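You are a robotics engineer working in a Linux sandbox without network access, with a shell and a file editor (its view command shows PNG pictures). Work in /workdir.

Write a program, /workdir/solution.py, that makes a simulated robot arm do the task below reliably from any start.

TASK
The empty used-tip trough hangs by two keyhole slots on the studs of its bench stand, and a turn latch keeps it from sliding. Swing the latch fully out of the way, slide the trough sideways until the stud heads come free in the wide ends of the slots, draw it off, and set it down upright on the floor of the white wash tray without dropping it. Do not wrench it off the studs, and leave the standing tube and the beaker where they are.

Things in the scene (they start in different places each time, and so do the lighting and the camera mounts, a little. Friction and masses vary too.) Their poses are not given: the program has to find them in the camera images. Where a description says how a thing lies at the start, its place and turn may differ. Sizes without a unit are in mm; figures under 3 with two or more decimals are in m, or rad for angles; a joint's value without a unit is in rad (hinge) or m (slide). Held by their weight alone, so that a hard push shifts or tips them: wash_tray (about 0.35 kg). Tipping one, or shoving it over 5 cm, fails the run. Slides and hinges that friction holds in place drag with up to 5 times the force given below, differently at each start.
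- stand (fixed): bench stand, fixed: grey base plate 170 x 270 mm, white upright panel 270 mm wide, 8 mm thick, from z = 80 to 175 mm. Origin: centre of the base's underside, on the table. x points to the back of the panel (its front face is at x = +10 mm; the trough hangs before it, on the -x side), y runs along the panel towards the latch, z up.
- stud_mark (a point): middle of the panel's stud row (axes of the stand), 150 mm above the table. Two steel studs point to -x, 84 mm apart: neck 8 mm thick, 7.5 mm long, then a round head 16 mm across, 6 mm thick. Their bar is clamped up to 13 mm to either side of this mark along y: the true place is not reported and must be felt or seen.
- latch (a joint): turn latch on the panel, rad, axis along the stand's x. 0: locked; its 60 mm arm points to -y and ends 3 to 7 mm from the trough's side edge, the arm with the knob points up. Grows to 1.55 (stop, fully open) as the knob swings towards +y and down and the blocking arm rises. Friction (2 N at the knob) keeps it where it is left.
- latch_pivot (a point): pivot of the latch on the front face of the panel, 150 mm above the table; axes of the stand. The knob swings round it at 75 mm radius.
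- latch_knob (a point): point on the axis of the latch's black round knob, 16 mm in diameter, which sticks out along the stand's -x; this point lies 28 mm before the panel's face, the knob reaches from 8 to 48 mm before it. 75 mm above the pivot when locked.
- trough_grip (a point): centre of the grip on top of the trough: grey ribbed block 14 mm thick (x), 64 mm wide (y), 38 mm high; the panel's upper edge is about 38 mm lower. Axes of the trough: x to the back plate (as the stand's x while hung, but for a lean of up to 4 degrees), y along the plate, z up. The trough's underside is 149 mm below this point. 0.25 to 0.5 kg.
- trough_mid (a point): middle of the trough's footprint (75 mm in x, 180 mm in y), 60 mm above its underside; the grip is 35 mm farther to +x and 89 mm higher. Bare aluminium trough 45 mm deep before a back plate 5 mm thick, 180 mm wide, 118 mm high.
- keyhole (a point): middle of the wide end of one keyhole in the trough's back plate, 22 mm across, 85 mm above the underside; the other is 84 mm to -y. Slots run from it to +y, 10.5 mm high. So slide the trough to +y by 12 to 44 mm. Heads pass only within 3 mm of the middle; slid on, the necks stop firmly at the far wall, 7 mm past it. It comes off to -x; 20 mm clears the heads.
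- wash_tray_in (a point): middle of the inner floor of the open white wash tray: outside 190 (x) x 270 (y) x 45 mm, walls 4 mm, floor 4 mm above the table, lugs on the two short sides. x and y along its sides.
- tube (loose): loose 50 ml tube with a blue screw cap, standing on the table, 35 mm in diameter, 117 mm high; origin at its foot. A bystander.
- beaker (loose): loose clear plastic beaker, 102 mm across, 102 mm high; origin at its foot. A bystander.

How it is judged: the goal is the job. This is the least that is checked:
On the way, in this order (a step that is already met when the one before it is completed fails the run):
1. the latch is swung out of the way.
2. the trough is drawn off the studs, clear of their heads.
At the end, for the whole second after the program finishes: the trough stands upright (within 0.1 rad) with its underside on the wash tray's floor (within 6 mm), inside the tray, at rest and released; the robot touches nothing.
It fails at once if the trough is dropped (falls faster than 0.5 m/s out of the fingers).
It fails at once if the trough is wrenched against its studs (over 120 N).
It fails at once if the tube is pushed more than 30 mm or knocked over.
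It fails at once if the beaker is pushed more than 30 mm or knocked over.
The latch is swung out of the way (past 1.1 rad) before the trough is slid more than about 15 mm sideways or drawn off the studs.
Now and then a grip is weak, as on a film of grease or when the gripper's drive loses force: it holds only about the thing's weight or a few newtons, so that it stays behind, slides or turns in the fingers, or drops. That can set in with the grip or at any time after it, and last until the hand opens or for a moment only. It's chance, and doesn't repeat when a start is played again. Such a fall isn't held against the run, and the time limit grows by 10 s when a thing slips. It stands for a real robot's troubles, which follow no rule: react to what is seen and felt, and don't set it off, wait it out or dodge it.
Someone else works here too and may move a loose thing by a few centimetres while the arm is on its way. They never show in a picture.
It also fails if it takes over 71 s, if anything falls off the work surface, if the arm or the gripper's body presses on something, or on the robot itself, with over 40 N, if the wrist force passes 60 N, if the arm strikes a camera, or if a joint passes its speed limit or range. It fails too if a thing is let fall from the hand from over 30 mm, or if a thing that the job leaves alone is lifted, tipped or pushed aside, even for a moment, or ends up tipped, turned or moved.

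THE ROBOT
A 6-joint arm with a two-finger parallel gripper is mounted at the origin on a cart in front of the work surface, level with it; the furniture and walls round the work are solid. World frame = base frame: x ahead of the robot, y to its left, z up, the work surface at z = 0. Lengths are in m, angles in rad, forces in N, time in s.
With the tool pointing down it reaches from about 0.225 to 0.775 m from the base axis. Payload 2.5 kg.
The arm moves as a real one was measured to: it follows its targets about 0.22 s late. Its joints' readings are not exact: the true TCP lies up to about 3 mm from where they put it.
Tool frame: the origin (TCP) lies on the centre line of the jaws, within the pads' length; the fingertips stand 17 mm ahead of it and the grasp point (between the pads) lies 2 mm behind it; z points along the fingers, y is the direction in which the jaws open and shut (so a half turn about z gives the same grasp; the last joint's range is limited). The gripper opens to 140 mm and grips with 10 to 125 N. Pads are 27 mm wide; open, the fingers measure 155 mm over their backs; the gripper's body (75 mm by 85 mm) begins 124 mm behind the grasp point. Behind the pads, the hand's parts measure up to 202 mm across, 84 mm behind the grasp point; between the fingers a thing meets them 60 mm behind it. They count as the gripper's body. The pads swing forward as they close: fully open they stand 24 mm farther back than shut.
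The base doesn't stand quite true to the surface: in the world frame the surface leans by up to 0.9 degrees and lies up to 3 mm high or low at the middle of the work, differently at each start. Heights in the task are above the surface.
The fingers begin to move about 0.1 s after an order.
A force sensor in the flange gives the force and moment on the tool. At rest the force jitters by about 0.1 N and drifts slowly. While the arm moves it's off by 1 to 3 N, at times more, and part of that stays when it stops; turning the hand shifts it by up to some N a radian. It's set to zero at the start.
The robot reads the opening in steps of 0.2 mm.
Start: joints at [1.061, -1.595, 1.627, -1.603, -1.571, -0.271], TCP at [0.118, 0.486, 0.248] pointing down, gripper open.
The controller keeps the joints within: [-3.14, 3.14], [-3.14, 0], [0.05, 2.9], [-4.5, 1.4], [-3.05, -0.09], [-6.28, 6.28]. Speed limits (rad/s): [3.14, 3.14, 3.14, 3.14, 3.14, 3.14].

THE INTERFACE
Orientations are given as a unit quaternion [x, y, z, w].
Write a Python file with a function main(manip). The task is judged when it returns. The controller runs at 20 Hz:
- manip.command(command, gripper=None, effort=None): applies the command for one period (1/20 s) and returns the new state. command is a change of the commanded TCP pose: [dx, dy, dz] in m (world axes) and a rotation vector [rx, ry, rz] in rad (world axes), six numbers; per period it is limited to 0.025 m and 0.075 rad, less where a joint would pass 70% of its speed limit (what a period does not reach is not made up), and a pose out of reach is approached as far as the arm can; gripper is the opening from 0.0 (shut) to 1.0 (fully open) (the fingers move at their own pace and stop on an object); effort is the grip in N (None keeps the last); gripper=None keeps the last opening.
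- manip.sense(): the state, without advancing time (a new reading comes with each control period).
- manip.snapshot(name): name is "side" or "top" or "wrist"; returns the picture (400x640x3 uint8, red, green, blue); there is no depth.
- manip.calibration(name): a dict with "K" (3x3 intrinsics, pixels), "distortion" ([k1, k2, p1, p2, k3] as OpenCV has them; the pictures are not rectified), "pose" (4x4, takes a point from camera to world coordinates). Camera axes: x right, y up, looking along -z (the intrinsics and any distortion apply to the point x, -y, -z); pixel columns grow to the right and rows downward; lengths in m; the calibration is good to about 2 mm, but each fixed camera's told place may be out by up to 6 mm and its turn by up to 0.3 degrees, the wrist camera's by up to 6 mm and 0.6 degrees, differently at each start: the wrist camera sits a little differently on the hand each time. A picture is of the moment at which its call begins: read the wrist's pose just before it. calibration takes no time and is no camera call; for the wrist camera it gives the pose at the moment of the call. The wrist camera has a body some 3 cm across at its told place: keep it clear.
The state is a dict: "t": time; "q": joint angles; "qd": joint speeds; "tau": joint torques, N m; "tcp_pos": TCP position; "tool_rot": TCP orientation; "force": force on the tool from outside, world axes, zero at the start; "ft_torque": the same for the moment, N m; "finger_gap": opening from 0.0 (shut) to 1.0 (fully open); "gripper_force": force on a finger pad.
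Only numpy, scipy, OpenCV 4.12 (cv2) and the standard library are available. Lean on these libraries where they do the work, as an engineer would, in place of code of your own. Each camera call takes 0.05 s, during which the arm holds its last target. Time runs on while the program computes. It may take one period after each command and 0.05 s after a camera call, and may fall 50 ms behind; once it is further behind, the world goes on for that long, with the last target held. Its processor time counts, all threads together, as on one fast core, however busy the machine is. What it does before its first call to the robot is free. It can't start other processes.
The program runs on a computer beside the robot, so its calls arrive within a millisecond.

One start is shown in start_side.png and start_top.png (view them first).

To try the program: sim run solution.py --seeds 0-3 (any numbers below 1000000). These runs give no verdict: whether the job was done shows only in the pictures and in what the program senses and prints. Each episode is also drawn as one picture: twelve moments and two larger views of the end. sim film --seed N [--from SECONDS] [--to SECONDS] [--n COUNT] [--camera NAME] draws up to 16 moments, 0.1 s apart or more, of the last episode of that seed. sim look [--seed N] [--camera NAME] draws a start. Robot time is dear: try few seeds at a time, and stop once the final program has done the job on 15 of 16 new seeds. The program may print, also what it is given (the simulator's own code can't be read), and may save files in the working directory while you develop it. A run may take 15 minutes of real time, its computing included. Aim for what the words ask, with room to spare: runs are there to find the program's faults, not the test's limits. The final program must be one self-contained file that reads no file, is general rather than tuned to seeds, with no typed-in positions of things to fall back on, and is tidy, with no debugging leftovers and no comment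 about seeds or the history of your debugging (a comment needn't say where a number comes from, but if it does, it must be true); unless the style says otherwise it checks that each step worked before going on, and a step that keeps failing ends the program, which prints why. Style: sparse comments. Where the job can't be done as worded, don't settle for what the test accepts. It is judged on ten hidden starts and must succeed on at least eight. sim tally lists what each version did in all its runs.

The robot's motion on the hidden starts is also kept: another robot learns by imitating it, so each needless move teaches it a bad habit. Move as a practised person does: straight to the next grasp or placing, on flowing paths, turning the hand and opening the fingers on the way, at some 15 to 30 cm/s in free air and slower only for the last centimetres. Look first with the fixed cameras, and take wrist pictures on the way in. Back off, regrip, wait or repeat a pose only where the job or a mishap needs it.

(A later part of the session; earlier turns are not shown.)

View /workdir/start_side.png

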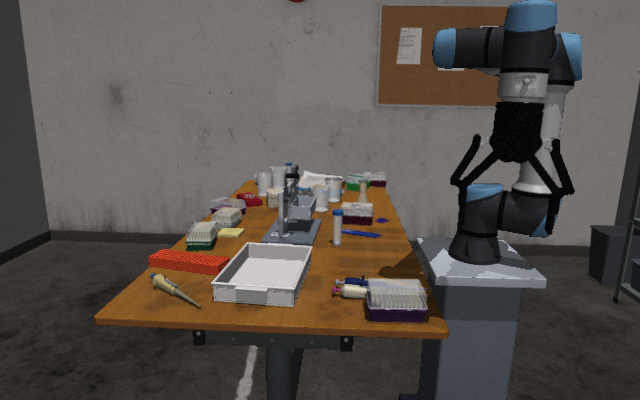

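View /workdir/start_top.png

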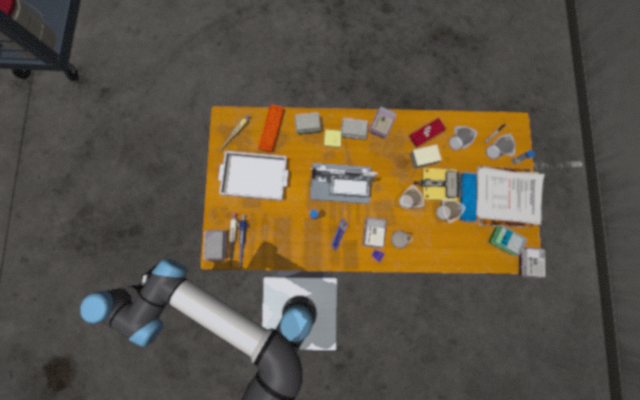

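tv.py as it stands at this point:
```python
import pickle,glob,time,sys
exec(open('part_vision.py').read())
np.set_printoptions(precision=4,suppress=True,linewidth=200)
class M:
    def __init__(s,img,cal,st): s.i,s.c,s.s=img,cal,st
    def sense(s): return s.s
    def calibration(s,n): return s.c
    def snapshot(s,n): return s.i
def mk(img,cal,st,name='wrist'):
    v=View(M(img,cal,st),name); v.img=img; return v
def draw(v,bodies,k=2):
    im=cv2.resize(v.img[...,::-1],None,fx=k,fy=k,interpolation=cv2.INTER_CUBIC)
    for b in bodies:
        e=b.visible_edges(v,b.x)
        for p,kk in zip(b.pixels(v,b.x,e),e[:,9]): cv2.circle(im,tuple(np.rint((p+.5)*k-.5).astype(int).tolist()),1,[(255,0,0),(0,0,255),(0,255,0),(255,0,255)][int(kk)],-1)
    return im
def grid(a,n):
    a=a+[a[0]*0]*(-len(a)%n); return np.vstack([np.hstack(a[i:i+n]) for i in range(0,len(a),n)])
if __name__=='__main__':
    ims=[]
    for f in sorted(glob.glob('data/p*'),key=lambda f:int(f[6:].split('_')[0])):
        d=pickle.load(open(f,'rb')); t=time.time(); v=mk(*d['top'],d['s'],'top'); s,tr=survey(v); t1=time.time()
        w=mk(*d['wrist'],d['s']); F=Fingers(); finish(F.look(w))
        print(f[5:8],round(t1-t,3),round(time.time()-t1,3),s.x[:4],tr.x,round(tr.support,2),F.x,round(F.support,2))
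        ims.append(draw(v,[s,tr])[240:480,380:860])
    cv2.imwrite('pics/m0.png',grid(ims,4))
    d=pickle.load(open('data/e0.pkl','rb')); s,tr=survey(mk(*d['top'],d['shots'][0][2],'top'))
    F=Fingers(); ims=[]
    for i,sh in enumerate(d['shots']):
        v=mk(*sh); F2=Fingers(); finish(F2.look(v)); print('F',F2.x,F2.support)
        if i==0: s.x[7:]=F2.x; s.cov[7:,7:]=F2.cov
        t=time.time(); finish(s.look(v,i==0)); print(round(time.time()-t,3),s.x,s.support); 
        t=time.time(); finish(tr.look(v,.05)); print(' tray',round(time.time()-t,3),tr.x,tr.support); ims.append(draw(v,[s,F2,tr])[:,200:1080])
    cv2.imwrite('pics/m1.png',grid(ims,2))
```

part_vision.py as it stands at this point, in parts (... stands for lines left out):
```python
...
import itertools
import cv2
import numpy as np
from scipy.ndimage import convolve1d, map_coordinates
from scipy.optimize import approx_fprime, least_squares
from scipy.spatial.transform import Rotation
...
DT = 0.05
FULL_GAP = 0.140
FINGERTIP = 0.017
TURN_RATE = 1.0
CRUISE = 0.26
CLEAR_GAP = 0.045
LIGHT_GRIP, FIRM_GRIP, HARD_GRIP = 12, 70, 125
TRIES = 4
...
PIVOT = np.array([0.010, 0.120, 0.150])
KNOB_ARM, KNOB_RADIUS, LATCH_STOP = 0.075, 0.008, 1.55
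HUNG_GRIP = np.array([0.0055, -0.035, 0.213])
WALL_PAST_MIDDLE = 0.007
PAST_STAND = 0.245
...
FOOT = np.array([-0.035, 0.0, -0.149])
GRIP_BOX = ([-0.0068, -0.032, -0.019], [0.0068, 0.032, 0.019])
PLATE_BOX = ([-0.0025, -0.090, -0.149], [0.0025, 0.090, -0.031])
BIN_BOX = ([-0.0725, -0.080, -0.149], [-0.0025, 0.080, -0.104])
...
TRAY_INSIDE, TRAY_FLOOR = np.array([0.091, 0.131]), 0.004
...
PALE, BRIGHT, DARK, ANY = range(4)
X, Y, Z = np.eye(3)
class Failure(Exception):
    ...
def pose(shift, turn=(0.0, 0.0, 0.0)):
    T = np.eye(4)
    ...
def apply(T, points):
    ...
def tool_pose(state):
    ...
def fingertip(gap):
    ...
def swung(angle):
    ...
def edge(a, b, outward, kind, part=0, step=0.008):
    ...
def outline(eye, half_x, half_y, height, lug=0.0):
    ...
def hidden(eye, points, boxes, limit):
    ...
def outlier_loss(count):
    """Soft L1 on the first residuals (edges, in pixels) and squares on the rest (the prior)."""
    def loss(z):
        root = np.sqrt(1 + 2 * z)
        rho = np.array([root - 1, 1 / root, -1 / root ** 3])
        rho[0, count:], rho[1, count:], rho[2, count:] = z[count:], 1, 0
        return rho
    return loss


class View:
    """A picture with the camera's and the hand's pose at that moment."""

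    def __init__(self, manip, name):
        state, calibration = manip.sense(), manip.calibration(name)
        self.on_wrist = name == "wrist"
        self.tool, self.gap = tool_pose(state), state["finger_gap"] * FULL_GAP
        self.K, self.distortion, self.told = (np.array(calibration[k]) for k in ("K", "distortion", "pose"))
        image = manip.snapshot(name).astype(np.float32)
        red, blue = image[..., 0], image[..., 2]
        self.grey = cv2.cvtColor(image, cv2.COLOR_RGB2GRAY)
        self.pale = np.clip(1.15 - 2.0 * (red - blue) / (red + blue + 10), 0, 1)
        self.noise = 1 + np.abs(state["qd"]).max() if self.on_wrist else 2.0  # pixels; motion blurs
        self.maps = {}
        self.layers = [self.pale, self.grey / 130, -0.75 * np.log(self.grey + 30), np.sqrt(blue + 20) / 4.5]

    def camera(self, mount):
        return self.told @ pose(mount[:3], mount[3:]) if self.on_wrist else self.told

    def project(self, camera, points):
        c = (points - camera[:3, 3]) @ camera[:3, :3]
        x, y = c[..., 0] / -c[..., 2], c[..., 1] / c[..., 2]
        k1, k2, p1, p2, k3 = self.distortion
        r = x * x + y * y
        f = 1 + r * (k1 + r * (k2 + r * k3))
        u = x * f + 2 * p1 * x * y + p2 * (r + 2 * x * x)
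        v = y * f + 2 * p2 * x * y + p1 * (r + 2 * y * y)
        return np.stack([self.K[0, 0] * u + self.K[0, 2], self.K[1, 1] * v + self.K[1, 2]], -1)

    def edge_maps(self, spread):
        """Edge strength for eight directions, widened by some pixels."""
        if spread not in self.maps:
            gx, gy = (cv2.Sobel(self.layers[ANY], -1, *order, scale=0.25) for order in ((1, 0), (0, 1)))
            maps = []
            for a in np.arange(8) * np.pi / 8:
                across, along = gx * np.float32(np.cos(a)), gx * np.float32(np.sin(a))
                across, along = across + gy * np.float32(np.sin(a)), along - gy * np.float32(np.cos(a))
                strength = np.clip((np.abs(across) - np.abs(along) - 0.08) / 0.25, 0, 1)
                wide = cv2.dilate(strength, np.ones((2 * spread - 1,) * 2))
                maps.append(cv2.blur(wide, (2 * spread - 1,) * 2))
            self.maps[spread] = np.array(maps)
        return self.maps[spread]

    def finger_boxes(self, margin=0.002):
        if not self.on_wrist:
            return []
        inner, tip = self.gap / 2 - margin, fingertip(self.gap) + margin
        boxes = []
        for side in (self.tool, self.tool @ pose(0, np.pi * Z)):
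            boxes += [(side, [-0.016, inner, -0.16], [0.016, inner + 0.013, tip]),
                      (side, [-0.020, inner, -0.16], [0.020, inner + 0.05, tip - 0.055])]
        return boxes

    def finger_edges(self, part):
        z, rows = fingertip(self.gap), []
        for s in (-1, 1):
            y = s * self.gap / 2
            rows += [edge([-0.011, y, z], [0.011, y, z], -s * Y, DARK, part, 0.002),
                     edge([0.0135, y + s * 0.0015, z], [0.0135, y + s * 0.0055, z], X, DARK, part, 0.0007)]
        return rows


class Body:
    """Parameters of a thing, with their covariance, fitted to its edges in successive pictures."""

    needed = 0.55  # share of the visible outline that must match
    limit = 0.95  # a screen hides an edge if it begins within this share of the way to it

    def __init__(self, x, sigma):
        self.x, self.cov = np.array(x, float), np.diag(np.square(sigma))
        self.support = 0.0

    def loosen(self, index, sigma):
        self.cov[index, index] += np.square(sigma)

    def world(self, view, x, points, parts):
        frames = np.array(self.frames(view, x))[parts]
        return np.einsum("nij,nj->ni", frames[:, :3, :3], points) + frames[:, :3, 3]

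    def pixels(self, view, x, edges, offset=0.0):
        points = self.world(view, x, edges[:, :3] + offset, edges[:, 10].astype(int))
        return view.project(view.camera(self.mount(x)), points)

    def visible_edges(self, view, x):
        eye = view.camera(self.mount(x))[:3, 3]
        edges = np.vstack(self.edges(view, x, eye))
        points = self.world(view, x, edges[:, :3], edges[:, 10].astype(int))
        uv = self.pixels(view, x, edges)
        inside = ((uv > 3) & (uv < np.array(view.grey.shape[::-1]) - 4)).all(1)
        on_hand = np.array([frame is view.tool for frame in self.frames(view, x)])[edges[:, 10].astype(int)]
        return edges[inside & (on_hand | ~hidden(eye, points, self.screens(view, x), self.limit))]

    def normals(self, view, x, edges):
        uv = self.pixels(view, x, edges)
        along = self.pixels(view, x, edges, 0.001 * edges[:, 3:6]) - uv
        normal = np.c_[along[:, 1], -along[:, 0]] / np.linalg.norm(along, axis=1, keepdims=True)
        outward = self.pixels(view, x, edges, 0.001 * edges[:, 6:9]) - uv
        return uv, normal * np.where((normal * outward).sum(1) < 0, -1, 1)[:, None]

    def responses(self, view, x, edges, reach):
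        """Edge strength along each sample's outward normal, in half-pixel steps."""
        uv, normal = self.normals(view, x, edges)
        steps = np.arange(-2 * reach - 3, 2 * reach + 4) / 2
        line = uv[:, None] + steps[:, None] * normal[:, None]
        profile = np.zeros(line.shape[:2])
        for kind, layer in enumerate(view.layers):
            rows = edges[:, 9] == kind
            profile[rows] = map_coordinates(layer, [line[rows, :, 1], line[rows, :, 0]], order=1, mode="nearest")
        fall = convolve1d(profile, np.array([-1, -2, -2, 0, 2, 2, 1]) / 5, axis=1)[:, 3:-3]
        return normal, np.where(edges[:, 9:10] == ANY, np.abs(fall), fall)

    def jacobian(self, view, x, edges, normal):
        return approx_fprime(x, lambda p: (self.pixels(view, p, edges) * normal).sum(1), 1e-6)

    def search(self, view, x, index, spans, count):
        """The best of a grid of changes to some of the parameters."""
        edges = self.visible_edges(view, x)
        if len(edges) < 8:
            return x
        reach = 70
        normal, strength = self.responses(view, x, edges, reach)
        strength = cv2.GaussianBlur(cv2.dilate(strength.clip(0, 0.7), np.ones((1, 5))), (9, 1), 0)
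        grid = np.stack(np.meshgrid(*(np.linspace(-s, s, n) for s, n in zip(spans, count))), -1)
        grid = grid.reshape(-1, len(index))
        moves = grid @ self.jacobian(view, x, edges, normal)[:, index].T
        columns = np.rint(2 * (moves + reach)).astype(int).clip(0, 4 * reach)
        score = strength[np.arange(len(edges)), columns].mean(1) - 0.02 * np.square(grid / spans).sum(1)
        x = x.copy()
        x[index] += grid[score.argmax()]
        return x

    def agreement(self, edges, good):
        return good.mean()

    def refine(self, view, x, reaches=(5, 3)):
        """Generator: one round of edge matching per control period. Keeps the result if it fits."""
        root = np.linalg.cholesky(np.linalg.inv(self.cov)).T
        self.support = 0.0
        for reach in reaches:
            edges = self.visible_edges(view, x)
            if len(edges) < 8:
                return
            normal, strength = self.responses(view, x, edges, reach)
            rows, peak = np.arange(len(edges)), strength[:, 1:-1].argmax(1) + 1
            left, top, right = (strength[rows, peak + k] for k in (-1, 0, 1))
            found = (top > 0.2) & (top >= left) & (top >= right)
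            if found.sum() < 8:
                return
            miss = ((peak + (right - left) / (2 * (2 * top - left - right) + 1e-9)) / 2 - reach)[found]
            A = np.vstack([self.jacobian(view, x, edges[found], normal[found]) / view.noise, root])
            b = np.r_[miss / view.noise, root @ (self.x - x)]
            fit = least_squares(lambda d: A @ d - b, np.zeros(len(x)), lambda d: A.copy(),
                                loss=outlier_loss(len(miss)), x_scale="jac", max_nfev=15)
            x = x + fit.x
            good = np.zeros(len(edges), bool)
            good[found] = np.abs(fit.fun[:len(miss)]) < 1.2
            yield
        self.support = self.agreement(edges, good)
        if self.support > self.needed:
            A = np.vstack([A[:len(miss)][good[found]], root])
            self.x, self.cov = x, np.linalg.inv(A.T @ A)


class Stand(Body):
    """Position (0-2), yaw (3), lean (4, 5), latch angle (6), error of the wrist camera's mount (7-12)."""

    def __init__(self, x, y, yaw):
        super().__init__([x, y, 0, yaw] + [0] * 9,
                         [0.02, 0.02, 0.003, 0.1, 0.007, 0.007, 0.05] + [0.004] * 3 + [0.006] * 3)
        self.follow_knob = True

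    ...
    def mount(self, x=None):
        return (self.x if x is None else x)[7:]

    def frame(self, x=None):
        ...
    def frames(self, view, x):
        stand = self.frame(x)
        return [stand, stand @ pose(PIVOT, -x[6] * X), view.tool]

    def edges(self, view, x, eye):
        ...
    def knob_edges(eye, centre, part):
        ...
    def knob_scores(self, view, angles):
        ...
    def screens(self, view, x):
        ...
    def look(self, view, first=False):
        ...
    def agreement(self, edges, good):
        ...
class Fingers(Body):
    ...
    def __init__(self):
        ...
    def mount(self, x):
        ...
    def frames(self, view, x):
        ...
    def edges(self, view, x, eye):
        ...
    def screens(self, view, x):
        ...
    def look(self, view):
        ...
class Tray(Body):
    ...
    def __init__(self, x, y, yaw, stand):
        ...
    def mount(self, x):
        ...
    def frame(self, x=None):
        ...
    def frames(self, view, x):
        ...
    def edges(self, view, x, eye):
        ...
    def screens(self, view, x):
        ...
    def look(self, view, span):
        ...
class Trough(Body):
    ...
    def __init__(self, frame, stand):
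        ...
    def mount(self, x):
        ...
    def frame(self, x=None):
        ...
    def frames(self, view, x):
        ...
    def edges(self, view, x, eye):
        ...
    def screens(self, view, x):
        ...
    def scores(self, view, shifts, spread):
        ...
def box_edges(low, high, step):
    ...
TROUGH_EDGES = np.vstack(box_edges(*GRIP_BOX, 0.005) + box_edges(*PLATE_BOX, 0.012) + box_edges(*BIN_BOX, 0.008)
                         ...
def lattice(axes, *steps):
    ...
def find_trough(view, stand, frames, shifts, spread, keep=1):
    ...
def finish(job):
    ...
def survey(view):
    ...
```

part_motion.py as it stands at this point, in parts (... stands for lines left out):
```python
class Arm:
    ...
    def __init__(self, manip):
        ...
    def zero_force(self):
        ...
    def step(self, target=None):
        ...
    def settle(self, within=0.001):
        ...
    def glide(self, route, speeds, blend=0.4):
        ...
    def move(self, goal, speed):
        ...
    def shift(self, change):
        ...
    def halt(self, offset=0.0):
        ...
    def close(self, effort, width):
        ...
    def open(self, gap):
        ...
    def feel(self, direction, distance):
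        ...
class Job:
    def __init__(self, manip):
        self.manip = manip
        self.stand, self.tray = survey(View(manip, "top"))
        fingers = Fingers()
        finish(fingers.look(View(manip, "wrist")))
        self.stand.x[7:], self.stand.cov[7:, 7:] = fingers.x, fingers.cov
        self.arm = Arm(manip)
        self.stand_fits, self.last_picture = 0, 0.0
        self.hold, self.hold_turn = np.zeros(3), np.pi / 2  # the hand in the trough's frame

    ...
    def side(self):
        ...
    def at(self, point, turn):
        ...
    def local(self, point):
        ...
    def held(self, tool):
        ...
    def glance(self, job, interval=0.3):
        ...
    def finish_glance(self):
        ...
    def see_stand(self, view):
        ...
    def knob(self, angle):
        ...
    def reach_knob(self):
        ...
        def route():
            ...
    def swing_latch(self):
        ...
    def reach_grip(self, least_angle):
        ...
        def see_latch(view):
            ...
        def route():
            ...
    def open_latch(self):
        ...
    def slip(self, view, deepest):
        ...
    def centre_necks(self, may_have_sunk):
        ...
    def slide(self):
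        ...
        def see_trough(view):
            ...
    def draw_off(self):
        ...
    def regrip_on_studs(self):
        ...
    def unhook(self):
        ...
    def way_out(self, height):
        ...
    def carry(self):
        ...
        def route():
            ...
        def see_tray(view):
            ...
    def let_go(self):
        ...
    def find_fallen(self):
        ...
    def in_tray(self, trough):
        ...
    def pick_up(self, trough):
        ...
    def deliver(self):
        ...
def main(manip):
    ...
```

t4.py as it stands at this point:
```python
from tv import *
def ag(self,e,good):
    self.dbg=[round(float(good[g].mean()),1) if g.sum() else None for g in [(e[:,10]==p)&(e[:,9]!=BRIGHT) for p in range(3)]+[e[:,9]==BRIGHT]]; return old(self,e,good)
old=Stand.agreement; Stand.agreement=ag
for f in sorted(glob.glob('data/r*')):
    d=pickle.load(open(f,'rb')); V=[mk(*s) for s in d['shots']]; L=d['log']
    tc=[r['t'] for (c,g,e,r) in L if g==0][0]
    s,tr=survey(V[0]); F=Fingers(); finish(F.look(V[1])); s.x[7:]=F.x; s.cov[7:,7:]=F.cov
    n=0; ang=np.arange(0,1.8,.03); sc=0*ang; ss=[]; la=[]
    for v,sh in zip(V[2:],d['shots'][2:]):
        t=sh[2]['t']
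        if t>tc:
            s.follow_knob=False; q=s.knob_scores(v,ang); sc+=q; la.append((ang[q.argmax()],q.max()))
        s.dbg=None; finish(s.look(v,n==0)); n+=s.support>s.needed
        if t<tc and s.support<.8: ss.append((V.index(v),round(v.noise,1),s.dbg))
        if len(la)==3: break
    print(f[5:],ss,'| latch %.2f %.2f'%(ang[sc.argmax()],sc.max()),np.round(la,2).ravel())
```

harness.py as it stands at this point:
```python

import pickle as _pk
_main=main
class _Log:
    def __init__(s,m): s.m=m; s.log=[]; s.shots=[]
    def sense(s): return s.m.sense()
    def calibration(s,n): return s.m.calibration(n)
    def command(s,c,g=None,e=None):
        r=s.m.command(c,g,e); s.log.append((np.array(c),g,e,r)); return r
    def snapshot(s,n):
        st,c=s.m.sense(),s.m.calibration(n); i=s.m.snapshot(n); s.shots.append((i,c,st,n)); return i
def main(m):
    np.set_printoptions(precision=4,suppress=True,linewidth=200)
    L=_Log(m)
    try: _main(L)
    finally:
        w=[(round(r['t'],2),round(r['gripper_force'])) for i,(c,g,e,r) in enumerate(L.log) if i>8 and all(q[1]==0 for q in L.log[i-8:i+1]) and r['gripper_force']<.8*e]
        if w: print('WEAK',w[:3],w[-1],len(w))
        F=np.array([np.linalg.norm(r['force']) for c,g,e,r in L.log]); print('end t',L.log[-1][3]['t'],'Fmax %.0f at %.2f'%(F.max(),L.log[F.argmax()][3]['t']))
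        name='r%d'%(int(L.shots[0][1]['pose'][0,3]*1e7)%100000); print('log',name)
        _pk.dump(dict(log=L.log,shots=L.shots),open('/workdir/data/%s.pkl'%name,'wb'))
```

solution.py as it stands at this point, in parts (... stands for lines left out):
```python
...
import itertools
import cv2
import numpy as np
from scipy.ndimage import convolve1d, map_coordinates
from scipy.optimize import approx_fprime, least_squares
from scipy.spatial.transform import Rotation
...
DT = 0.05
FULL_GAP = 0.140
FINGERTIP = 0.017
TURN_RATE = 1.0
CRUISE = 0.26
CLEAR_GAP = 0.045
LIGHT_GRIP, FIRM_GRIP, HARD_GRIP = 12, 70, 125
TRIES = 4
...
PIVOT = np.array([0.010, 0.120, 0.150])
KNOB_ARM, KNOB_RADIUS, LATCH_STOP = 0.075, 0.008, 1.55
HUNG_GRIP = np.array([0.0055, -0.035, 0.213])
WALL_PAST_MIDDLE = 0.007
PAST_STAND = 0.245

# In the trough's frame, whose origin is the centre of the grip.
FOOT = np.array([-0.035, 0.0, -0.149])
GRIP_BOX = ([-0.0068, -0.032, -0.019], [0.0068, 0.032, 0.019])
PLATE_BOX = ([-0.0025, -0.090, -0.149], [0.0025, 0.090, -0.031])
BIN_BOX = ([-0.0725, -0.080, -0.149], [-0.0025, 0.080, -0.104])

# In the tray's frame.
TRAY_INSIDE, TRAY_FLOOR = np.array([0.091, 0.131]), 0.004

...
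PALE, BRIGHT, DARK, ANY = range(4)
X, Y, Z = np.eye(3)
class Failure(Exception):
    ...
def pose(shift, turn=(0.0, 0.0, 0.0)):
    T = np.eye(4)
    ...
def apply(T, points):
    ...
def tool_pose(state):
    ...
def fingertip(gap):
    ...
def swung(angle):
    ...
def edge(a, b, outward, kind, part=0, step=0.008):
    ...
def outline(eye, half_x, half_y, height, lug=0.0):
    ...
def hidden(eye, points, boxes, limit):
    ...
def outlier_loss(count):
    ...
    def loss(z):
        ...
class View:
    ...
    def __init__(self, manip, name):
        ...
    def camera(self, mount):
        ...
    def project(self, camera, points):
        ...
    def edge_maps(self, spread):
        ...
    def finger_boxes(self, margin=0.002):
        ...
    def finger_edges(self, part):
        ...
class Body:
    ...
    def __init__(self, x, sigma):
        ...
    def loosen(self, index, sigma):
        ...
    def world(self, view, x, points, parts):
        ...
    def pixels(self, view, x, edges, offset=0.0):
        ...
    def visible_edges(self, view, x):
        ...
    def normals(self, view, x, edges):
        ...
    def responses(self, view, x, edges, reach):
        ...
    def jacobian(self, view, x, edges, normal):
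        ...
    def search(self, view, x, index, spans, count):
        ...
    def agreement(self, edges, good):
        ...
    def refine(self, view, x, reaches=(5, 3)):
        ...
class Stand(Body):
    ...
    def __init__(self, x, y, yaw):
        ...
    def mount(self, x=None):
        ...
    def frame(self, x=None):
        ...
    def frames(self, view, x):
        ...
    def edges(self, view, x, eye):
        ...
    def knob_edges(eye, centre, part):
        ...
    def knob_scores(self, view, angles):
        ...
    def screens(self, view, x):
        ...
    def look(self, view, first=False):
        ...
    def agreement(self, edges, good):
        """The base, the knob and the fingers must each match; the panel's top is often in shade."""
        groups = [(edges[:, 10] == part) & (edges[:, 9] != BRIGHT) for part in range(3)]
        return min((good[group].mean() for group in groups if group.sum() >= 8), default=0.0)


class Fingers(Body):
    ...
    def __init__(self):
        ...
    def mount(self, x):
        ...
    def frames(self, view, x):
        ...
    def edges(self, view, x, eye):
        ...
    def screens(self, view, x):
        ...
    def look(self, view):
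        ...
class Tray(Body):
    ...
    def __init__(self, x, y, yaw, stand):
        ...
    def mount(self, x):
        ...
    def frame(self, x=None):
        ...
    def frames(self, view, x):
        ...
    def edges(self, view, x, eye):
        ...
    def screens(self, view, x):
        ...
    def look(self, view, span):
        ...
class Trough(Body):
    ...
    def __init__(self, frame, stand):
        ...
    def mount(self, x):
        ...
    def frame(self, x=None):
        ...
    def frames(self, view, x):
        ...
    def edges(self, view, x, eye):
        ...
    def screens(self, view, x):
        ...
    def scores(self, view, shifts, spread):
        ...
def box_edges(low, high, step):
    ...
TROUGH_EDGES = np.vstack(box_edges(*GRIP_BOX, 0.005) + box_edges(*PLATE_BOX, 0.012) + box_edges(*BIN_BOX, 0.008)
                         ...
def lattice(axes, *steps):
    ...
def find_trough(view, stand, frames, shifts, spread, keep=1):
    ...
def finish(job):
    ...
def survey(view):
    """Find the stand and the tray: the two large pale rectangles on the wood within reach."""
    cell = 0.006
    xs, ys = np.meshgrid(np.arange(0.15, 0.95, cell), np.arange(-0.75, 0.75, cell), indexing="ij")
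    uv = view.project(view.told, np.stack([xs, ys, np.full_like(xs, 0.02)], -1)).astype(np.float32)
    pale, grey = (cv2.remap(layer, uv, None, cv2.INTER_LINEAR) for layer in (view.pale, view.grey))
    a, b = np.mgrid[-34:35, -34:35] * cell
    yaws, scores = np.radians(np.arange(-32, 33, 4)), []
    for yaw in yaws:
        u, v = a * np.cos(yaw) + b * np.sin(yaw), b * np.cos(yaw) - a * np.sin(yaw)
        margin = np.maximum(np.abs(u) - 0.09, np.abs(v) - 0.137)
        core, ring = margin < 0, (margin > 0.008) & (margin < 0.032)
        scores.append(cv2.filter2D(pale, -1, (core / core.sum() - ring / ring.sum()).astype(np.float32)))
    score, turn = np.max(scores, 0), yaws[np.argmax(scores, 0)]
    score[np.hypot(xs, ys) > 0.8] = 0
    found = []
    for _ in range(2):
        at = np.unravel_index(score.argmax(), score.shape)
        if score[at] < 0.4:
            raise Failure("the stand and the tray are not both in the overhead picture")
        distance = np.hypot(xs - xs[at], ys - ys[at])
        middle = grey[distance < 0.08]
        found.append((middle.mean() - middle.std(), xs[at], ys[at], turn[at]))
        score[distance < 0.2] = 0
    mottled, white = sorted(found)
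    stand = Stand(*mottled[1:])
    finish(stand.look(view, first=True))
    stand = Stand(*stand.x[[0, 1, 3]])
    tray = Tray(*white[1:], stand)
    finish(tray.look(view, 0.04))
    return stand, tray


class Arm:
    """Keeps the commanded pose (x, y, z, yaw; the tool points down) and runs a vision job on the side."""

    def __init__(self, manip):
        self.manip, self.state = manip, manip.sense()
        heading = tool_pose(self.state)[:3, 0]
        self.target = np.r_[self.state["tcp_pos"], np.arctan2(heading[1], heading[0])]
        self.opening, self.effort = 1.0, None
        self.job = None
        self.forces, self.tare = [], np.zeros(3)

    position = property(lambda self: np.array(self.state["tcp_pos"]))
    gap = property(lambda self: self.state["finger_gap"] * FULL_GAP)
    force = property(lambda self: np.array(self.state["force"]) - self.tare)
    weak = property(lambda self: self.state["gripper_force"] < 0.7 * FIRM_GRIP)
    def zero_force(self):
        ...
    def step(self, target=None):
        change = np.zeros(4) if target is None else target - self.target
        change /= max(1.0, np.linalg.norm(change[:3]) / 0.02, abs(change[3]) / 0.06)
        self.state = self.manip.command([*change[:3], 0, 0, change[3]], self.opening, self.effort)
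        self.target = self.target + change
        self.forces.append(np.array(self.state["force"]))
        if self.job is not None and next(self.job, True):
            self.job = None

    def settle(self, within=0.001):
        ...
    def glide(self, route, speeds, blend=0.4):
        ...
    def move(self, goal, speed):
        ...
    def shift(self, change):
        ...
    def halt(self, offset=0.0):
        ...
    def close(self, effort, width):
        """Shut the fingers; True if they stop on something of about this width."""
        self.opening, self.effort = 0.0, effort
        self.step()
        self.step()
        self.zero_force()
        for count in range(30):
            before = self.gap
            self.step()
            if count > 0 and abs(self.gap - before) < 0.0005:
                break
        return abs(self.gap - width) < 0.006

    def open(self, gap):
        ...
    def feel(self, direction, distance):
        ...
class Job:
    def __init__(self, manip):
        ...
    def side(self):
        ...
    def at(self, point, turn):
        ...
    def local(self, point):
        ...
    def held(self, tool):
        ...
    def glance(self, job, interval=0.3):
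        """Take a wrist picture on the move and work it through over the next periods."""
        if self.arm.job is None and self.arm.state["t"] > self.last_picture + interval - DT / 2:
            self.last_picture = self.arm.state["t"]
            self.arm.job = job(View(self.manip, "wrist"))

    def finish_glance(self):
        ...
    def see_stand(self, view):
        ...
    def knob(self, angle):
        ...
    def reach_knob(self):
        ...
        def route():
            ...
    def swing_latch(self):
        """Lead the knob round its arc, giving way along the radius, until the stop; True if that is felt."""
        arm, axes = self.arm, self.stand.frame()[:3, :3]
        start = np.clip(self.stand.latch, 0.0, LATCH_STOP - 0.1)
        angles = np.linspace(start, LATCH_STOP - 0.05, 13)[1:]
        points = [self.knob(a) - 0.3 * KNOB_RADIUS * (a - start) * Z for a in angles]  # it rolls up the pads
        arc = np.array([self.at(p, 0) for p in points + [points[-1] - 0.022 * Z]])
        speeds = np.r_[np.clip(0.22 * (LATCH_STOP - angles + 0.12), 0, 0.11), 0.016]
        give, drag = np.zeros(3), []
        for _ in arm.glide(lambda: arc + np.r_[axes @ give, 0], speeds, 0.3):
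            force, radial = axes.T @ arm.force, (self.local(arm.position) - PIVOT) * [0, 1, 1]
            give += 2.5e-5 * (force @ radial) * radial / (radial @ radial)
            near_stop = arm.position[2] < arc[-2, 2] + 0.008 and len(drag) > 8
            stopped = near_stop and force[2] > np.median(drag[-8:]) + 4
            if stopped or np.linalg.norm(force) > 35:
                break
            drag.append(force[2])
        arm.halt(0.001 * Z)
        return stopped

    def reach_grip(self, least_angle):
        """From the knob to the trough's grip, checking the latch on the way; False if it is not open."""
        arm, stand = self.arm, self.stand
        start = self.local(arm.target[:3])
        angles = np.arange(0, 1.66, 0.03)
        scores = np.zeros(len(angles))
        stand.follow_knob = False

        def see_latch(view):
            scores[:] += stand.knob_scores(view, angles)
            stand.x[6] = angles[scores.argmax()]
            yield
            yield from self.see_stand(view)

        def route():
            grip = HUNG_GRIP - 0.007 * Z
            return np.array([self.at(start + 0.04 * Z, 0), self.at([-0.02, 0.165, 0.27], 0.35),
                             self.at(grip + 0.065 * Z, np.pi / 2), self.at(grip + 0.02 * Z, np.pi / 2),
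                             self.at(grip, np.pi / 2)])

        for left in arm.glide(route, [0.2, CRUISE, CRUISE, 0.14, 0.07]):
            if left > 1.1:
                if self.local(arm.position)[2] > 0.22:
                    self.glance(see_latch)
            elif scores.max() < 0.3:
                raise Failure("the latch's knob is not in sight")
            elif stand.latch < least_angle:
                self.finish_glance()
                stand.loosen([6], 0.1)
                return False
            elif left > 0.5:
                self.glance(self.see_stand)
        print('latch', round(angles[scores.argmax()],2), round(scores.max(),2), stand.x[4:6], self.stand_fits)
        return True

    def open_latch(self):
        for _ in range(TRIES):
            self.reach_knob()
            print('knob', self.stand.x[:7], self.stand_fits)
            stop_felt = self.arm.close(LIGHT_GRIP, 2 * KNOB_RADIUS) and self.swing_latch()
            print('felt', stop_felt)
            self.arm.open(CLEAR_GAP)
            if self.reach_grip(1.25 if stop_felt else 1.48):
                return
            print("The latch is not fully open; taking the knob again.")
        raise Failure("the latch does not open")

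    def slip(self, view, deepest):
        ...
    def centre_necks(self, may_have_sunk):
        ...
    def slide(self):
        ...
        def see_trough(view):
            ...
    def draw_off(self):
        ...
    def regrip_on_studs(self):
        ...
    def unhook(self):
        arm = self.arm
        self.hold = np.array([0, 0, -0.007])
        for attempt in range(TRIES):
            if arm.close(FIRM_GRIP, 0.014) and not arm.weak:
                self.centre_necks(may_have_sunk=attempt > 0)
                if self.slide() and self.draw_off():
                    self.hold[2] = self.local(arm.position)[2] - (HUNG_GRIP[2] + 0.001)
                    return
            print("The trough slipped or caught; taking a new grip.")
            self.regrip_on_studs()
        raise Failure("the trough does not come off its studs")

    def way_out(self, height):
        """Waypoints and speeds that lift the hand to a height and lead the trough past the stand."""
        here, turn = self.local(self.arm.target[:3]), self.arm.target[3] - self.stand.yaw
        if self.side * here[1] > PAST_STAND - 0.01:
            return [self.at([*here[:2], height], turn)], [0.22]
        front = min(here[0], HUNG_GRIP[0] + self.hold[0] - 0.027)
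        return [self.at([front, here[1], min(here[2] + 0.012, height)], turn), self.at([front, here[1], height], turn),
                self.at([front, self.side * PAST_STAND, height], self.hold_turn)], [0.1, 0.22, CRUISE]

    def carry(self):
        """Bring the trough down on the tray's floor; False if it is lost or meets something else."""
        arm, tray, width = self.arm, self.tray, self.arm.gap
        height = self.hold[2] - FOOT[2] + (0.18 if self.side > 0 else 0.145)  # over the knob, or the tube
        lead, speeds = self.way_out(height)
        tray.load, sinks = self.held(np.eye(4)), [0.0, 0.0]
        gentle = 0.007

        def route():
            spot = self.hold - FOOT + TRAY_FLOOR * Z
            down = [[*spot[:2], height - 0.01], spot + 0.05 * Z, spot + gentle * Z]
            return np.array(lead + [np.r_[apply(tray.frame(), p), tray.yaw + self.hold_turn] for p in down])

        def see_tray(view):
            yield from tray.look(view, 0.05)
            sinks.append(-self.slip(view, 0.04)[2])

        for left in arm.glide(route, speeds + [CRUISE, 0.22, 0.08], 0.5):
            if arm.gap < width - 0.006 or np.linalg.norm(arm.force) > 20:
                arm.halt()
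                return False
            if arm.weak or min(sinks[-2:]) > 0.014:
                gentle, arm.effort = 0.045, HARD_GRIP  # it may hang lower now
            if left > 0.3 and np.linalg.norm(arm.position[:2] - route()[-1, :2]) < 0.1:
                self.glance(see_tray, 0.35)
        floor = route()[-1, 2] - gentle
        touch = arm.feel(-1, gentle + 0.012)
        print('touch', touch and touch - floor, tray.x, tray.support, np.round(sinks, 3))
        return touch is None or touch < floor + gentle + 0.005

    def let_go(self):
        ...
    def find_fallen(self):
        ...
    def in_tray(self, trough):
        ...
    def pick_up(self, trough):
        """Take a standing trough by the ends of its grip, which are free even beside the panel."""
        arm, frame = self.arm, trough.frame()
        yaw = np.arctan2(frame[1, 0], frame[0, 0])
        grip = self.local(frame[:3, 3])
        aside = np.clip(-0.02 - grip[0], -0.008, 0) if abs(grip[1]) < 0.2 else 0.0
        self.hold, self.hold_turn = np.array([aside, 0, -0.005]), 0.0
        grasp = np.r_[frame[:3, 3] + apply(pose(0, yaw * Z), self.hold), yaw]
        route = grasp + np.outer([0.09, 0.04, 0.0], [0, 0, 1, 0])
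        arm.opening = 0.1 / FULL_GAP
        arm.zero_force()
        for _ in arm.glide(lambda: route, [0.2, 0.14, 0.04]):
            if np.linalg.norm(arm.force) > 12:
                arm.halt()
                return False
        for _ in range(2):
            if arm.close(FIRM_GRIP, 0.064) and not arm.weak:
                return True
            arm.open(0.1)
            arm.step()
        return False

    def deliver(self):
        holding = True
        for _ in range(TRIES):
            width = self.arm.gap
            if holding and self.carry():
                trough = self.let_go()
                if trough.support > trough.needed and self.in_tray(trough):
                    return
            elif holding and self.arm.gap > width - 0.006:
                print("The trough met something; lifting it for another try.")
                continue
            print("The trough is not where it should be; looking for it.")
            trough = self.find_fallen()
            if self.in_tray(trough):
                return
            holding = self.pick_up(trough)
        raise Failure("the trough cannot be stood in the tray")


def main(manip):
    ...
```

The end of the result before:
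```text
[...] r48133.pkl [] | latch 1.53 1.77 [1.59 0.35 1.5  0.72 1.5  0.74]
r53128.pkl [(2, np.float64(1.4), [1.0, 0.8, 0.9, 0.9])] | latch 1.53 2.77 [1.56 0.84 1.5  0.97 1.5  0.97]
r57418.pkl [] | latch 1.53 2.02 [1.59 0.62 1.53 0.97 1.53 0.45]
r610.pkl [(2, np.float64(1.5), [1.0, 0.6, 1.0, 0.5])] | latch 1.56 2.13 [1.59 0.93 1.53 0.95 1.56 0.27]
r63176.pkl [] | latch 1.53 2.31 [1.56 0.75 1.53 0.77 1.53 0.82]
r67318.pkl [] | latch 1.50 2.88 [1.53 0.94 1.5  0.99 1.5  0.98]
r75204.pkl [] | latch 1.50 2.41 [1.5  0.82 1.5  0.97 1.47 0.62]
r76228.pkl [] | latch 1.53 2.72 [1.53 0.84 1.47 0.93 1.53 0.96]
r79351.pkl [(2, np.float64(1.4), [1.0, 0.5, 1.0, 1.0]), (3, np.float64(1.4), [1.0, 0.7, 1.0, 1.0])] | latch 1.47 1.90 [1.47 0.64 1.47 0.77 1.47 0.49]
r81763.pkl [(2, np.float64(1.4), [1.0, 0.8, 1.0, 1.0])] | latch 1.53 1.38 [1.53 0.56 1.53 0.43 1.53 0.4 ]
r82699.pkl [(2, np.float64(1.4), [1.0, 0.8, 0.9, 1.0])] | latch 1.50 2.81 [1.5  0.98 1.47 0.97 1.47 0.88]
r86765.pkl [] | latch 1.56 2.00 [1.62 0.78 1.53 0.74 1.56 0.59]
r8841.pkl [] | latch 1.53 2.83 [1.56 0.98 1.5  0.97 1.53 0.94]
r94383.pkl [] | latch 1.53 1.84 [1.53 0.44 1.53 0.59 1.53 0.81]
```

```bash
cd /workdir; python3 - <<'E'
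s=open('part_vision.py').read()
s=s.replace('''    def __init__(self, manip, name):
        state, calibration = manip.sense(), manip.calibration(name)''','''    def __init__(self, manip, name, earlier=None):
        state, calibration = manip.sense(), manip.calibration(name)''')
s=s.replace('''        self.K, self''','''        self.twist = np.zeros(6)
        if earlier is not None:
            moved = self.tool @ np.linalg.inv(tool_pose(earlier))
            turned = Rotation.from_matrix(moved[:3, :3]).as_rotvec()
            self.twist = np.r_[moved[:3, 3], turned] / (state["t"] - earlier["t"])
        self.K, self''')
s=s.replace('''1 + np.abs(state["qd"]).max() if''','''1 + 2 * np.abs(state["qd"]).max() if''')
s=s.replace('''        stand = self.frame(x)
        return [stand,''','''        stand = pose(x[13] * view.twist[:3], x[13] * view.twist[3:]) @ self.frame(x)
        return [stand,''')
s=s.replace("[x, y, 0, yaw] + [0] * 9,","[x, y, 0, yaw] + [0] * 9 + [0.005],").replace("0.007, 0.05] + [0.004] * 3 + [0.006] * 3)","0.007, 0.05] + [0.004] * 3 + [0.006] * 3 + [0.008])").replace("else x)[7:]","else x)[7:13]")
s=s.replace('''    """Position (0-2), yaw (3), lean (4, 5), latch angle (6), error of the wrist camera's mount (7-12)."""''','''    """Position (0-2), yaw (3), lean (4, 5), latch angle (6), and the wrist camera's
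    mount error (7-12) and the delay that its exposure causes (13)."""''')
open('part_vision.py','w').write(s)
import re
for f in ('part_motion.py','t4.py','t3.py','tt.py'):
    s=open(f).read().replace("x[7:]","x[7:13]").replace("cov[7:, 7:]","cov[7:13, 7:13]").replace("cov[7:,7:]","cov[7:13,7:13]")
    open(f,'w').write(s)
s=open('tv.py').read()
s=s.replace("def draw(",'''def views(d):
    out=[]
    for img,cal,st,n in d['shots']:
        e=[r for c,g,ef,r in d['log'] if r['t']<st['t']-1e-6]
        v=View(M(img,cal,st),n,e[-1] if e else None); v.img=img; out.append(v)
    return out
def draw(''');open('tv.py','w').write(s)
s=open('t4.py').read().replace("V=[mk(*s) for s in d['shots']]","V=views(d)").replace("print(f[5:],ss,","print(f[5:],ss,'tau %.4f %.4f'%(tau,s.x[13]),").replace("        if len(la)==3","        if t<tc: tau=s.x[13]\n        if len(la)==3");open('t4.py','w').write(s)
E
OMP_NUM_THREADS=1 python3 t4.py
```

```text
r13784.pkl [(2, np.float64(2.0), [1.0, 0.4, 1.0, 0.3])] tau 0.0102 0.0147 | latch 1.59 0.48 [1.56 0.14 1.59 0.24 1.59 0.11]
r14959.pkl [(2, np.float64(1.9), [1.0, 0.5, 0.9, 1.0])] tau 0.0004 0.0005 | latch 1.53 0.71 [1.59 0.23 1.53 0.27 1.5  0.23]
r18023.pkl [] tau 0.0037 0.0007 | latch 1.56 2.50 [1.62 0.81 1.5  0.96 1.5  0.94]
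r21616.pkl [] tau 0.0034 0.0015 | latch 1.53 1.20 [1.56 0.31 1.53 0.58 1.53 0.33]
r2543.pkl [] tau 0.0025 0.0014 | latch 1.56 2.35 [1.59 0.64 1.56 0.85 1.56 0.87]
r25940.pkl [(2, np.float64(1.9), [1.0, 0.0, 1.0, 1.0])] tau 0.0005 0.0005 | latch 1.53 0.93 [1.56 0.16 1.53 0.14 1.5  0.65]
r31181.pkl [(3, np.float64(2.0), [1.0, 0.6, 1.0, 1.0])] tau 0.0014 0.0003 | latch 1.53 1.86 [1.56 0.65 1.53 0.7  1.53 0.52]
r41404.pkl [] tau -0.0011 -0.0003 | latch 1.53 2.86 [1.56 0.96 1.53 0.99 1.53 0.95]
r41844.pkl [(2, np.float64(1.8), [1.0, 0.3, 1.0, 0.9]), (3, np.float64(1.8), [1.0, 0.4, 1.0, 1.0])] tau 0.0042 0.0047 | latch 1.53 2.21 [1.56 0.7  1.53 0.8  1.5  0.74]
r42479.pkl [(2, np.float64(1.8), [1.0, 0.4, 0.8, 0.8]), (3, np.float64(1.8), [1.0, 0.5, 0.7, 0.9])] tau 0.0093 0.0144 | latch 1.53 1.04 [1.53 0.34 1.5  0.09 1.53 0.62]
r42508.pkl [(2, np.float64(2.0), [1.0, 0.4, 1.0, 0.9]), (3, np.float64(2.0), [1.0, 0.5, 1.0, 0.8])] tau 0.0050 0.0106 | latch 1.59 2.07 [1.56 0.82 1.62 0.7  1.59 0.58]
r48133.pkl [] tau 0.0020 0.0009 | latch 1.53 1.61 [1.59 0.29 1.53 0.68 1.5  0.74]
r53128.pkl [] tau 0.0002 0.0004 | latch 1.53 2.73 [1.53 0.83 1.5  0.96 1.53 0.96]
r57418.pkl [] tau 0.0023 0.0005 | latch 1.53 1.82 [1.59 0.46 1.53 0.94 1.53 0.44]
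r610.pkl [(2, np.float64(2.0), [1.0, 0.6, 1.0, 0.5])] tau -0.0007 -0.0004 | latch 1.56 2.12 [1.59 0.93 1.53 0.95 1.53 0.26]
r63176.pkl [] tau 0.0029 0.0021 | latch 1.56 2.19 [1.56 0.68 1.53 0.73 1.53 0.83]
r67318.pkl [] tau 0.0006 0.0011 | latch 1.53 2.90 [1.53 0.94 1.53 0.99 1.5  0.98]
r75204.pkl [] tau 0.0043 0.0047 | latch 1.53 2.20 [1.56 0.68 1.53 0.93 1.5  0.61]
r76228.pkl [] tau 0.0024 0.0010 | latch 1.53 2.61 [1.56 0.76 1.5  0.92 1.53 0.96]
r79351.pkl [] tau 0.0057 0.0062 | latch 1.53 2.07 [1.53 0.68 1.53 0.82 1.53 0.58]
r81763.pkl [(2, np.float64(1.8), [1.0, 0.8, 1.0, 1.0])] tau 0.0020 0.0011 | latch 1.56 1.37 [1.56 0.55 1.53 0.43 1.5  0.42]
r82699.pkl [(2, np.float64(1.9), [1.0, 0.8, 0.9, 1.0])] tau 0.0041 0.0047 | latch 1.53 2.92 [1.56 0.98 1.53 0.99 1.53 0.96]
r86765.pkl [] tau 0.0013 0.0002 | latch 1.59 1.99 [1.62 0.78 1.56 0.73 1.56 0.58]
r8841.pkl [] tau 0.0006 0.0004 | latch 1.53 2.82 [1.56 0.98 1.53 0.98 1.53 0.95]
r94383.pkl [] tau 0.0031 0.0012 | latch 1.53 1.73 [1.59 0.37 1.53 0.58 1.53 0.81]
```

```bash
cd /workdir; python3 - <<'E'
import re
s=open('part_vision.py').read()
s=s.replace('''        """The base, the knob and the fingers must each match; the panel's top is often in shade."""
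        groups = [(edges[:, 10] == part) & (edges[:, 9] != BRIGHT) for part in range(3)]
        return min((good[group].mean() for group in groups if group.sum() >= 8), default=0.0)''','''        """The base, one side of the knob and the fingers must match; the panel's top is often in shade."""
        groups = [(edges[:, 10] == part) & (edges[:, 9] != BRIGHT) for part in range(3)]
        if groups[0].sum() < 12:
            return 0.0
        return min(credit * good[group].mean() for credit, group in zip((1, 2, 1), groups) if group.sum() >= 8)''')
s=s.replace("GRIP_BOX = (","GRIP_THICKNESS, GRIP_WIDTH = 0.014, 0.064\nGRIP_BOX = (")
open('part_vision.py','w').write(s)
s=open('part_motion.py').read()
s=re.sub(r"\n *print\('[^\n]*","",s)
s=s.replace("        self.job = None\n        self.forces, self.tare = [], np.zeros(3)","        self.job, self.earlier, self.width = None, None, 0.0\n        self.forces, self.tare = [], np.zeros(3)")
s=s.replace("        self.state = self.manip.command(","        self.earlier = self.state\n        self.state = self.manip.command(")
s=s.replace('''    weak = property''','''    holding = property(lambda self: abs(self.gap - self.width) < 0.006)
    weak = property''')
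s=s.replace("self.opening, self.effort = 0.0, effort","self.opening, self.effort, self.width = 0.0, effort, width").replace("return abs(self.gap - width) < 0.006","return self.holding")
s=s.replace('self.arm.job = job(View(self.manip, "wrist"))','self.arm.job = job(View(self.manip, "wrist", self.arm.earlier))')
s=s.replace("arm, tray, width = self.arm, self.tray, self.arm.gap","arm, tray = self.arm, self.tray").replace("if arm.gap < width - 0.006 or","if not arm.holding or")
s=s.replace("            width = self.arm.gap\n","").replace("elif holding and self.arm.gap > width - 0.006:","elif holding and self.arm.holding:")
s=s.replace("FIRM_GRIP, 0.014)","FIRM_GRIP, GRIP_THICKNESS)").replace("FIRM_GRIP, 0.064)","FIRM_GRIP, GRIP_WIDTH)")
s=s.replace("def reach_grip(self, least_angle):","def reach_grip(self, stop_felt):").replace("self.reach_grip(1.25 if stop_felt else 1.48)","self.reach_grip(stop_felt)")
s=s.replace('''            elif scores.max() < 0.3:
                raise Failure("the latch's knob is not in sight")
            elif stand.latch < least_angle:
''','''            elif scores.max() < 0.15 and not stop_felt:
                raise Failure("the latch's stop was not felt and its knob is not in sight")
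            elif scores.max() >= 0.15 and stand.latch < (1.3 if stop_felt else 1.48):
''')
s=s.replace("if self.local(arm.position)[2] > 0.22:","if self.local(arm.position)[2] > 0.2:")
s=s.replace("start = np.clip(self.stand.latch, 0.0, LATCH_STOP - 0.1)","start = np.clip(self.stand.latch, 0.0, LATCH_STOP - 0.15)").replace("LATCH_STOP - 0.05, 13","LATCH_STOP - 0.09, 13")
s=s.replace("points[-1] - 0.022 * Z","points[-1] - 0.025 * Z").replace("np.clip(0.22 * (LATCH_STOP - angles + 0.12), 0, 0.11), 0.016]","np.minimum(0.25 * (LATCH_STOP - angles + 0.05), 0.11), 0.014]")
s=s.replace("arm.position[2] < arc[-2, 2] + 0.008 and len(drag) > 8","arm.position[2] < arc[-2, 2] + 0.006 and len(drag) > 4")
s=s.replace("(0.18 if self.side > 0","(0.185 if self.side > 0").replace("[*spot[:2], height - 0.01]","[*spot[:2], height]").replace("self.hold[0] - 0.027","self.hold[0] - 0.026")
s=s.replace('''            spot = self.hold - FOOT + TRAY_FLOOR * Z
''','''            spot = self.hold - FOOT + TRAY_FLOOR * Z
            if self.side > 0:  # the open latch's knob may overhang the tray
                spot[1] += np.clip(0.33 - self.local(tray.frame()[:3, 3])[1], 0, 0.022)
''')
open('part_motion.py','w').write(s)
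s=open('harness.py').read()
s=s.replace("def main(m):",'''def _trace(cls,name,info=lambda j,r:r):
    f=getattr(cls,name)
    def g(j,*a,**k):
        r=f(j,*a,**k); print('  %.2f'%j.arm.state['t'],name,info(j,r)); return r
    setattr(cls,name,g)
_trace(Job,'reach_knob',lambda j,r:(j.stand_fits,j.stand.x[[0,1,3,4,5,6]]))
_trace(Job,'swing_latch'); _trace(Job,'reach_grip',lambda j,r:(r,j.stand_fits,round(float(j.stand.latch),2)))
_trace(Job,'slide',lambda j,r:(r,j.local(j.arm.position))); _trace(Job,'draw_off'); _trace(Job,'carry',lambda j,r:(r,j.local(j.tray.frame()[:3,3])))
_trace(Job,'let_go',lambda j,r:(round(float(r.support),2),(np.linalg.inv(j.tray.frame())@r.frame())[:3,3]))
_trace(Job,'find_fallen',lambda j,r:(r.support,r.x,j.local(r.x[:3]))); _trace(Job,'pick_up')
def main(m):''')
open('harness.py','w').write(s)
E
cat > inj1.py <<'E'

# latch: the fingers loosen mid-swing; trough: the fingers loosen unnoticed as the necks enter the wide ends; then it is left on the base
_step=Arm.step; _f={'a':0,'b':0}
_sw=Job.swing_latch
def _swing(j):
    if _f['a']: return _sw(j)
    _f['a']=1; global LATCH_STOP
    LATCH_STOP=0.95; _sw(j); LATCH_STOP=1.55; return False
Job.swing_latch=_swing
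_do=Job.draw_off
def _draw(j):
    if not _f['b']:
        _f['b']=1; a=j.arm; a.opening=0.018/.14
        for _ in range(6): a.step()
        a.opening=0
        for _ in range(6): a.step()
    return _do(j)
Job.draw_off=_draw
_ca=Job.carry
def _carry(j):
    if _f.get('c'): return _ca(j)
    _f['c']=1; a=j.arm; h=j.local(a.target[:3]); a.move(j.at([-0.02,h[1],h[2]],np.pi/2),.05); a.settle()
    a.move(a.target-[0,0,.03,0],.05); a.settle(); a.open(.026); a.step(); a.step()
    a.move(a.target+[0,0,.045,0],.1); a.opening=0
    for _ in range(8): a.step()
    return False
Job.carry=_carry
E
cat part_vision.py part_motion.py > solution.py; cat solution.py inj1.py harness.py > dev1.py; sim run dev1.py --seeds 25-27
```

```text
seed 25: ran (39.03 s, 0.38 s of it while the program computed)
  peaks (forces smoothed over 0.04 s; joint_speed as a share of its limit): {'wrist_N': 20.62, 'joint_speed': 0.45}
  printed:
      3.30 reach_knob (np.int64(3), array([ 0.5893,  0.0304, -0.0458, -0.0037,  0.0049,  0.0445]))
      6.50 swing_latch False
      8.40 reach_grip (False, np.int64(8), 1.08)
    The latch is not fully open; taking the knob again.
      11.05 reach_knob (np.int64(14), array([ 0.588 ,  0.0293, -0.0459, -0.004 ,  0.0095,  1.1048]))
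      12.90 swing_latch True
      15.85 reach_grip (True, np.int64(20), 1.53)
      18.65 slide (True, array([0.0051, 0.0031, 0.2079]))
      19.95 draw_off False
    The trough slipped or caught; taking a new grip.
      23.20 slide (True, array([0.0052, 0.0029, 0.2129]))
      23.90 draw_off True
      27.05 carry (False, array([ 0.0185, -0.331 , -0.    ]))
    The trough is not where it should be; looking for it.
      29.35 find_fallen (np.float64(0.7006369426751592), array([ 0.5657,  0.0283,  0.1592,  0.0018,  0.0307, -0.0388]), array([-0.0221, -0.0032,  0.1593]))
      32.23 pick_up True
      36.62 carry (np.True_, array([ 0.0215, -0.3281, -0.    ]))
      37.67 let_go (0.49, array([0.0339, 0.0007, 0.1478]))
    The trough stands in the wash tray.
    WEAK [(27.1, 0), (27.15, 0), (27.2, 0)] (27.7, 0) 13
    end t 37.675 Fmax 22 at 12.90
    log r39996
seed 26: ran (39.01 s, 0.46 s of it while the program computed)
  peaks (forces smoothed over 0.04 s; joint_speed as a share of its limit): {'wrist_N': 21.87, 'joint_speed': 0.46}
  printed:
      2.85 reach_knob (np.int64(3), array([ 0.5212,  0.1391,  0.0933, -0.0002,  0.0041,  0.0015]))
      6.10 swing_latch False
      8.00 reach_grip (False, np.int64(8), 1.11)
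    The latch is not fully open; taking the knob again.
      10.70 reach_knob (np.int64(14), array([ 0.5225,  0.1367,  0.0926, -0.0026,  0.0022,  1.1264]))
      12.60 swing_latch True
      15.55 reach_grip (True, np.int64(20), 1.56)
      18.05 slide (True, array([ 0.0054, -0.003 ,  0.2079]))
      19.35 draw_off False
    The trough slipped or caught; taking a new grip.
      22.60 slide (True, array([ 0.0053, -0.0038,  0.2129]))
      23.25 draw_off True
      26.50 carry (False, array([-0.0103, -0.4048, -0.    ]))
    The trough is not where it should be; looking for it.
      28.80 find_fallen (np.float64(0.7692307692307693), array([0.4974, 0.1279, 0.1525, 0.0059, 0.0178, 0.0919]), array([-0.0246, -0.0072,  0.155 ]))
      31.71 pick_up True
      36.61 carry (np.True_, array([-0.0056, -0.4076, -0.    ]))
      37.66 let_go (0.77, array([0.036 , 0.0013, 0.1473]))
    The trough stands in the wash tray.
    WEAK [(26.55, 0), (26.6, 0), (26.65, 0)] (27.15, 0) 13
    end t 37.6583 Fmax 23 at 19.00
    log r78720
seed 27: ran (37.92 s, 0.42 s of it while the program computed)
  peaks (forces smoothed over 0.04 s; joint_speed as a share of its limit): {'wrist_N': 25.24, 'joint_speed': 0.43}; upsets: ['wash_tray was moved 32 mm at 34.1 s']
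  printed:
      4.20 reach_knob (np.int64(3), array([ 0.5423, -0.3003, -0.0619, -0.0025, -0.0104,  0.0044]))
      6.00 swing_latch False
      7.85 reach_grip (False, np.int64(8), 0.9)
    The latch is not fully open; taking the knob again.
      10.40 reach_knob (np.int64(14), array([ 0.5424, -0.3008, -0.0621, -0.0016, -0.0095,  0.9074]))
      12.05 swing_latch True
      15.00 reach_grip (True, np.int64(20), 1.53)
      17.30 slide (True, array([ 0.0055, -0.0072,  0.2078]))
      18.60 draw_off False
    The trough slipped or caught; taking a new grip.
      21.85 slide (True, array([ 0.0054, -0.0075,  0.2129]))
      22.55 draw_off True
      25.70 carry (False, array([-0.0222,  0.4631,  0.    ]))
    The trough is not where it should be; looking for it.
      28.00 find_fallen (np.float64(0.8269230769230769), array([ 0.5137, -0.3124,  0.163 , -0.0101, -0.002 , -0.0883]), array([-0.0249, -0.0139,  0.1626]))
      30.82 pick_up True
      35.52 carry (np.True_, array([-0.0589,  0.4827,  0.    ]))
      36.57 let_go (0.81, array([ 0.0344, -0.0002,  0.1501]))
    The trough stands in the wash tray.
    WEAK [(25.75, 0), (25.8, 0), (25.85, 0)] (26.35, 0) 13
    end t 36.5667 Fmax 28 at 12.10
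    log r95270
seed 25 drawn, picture: /workdir/pics/film_47_25.png
seed 26 drawn, picture: /workdir/pics/film_47_26.png
seed 27 drawn, picture: /workdir/pics/film_47_27.png
3 run
```

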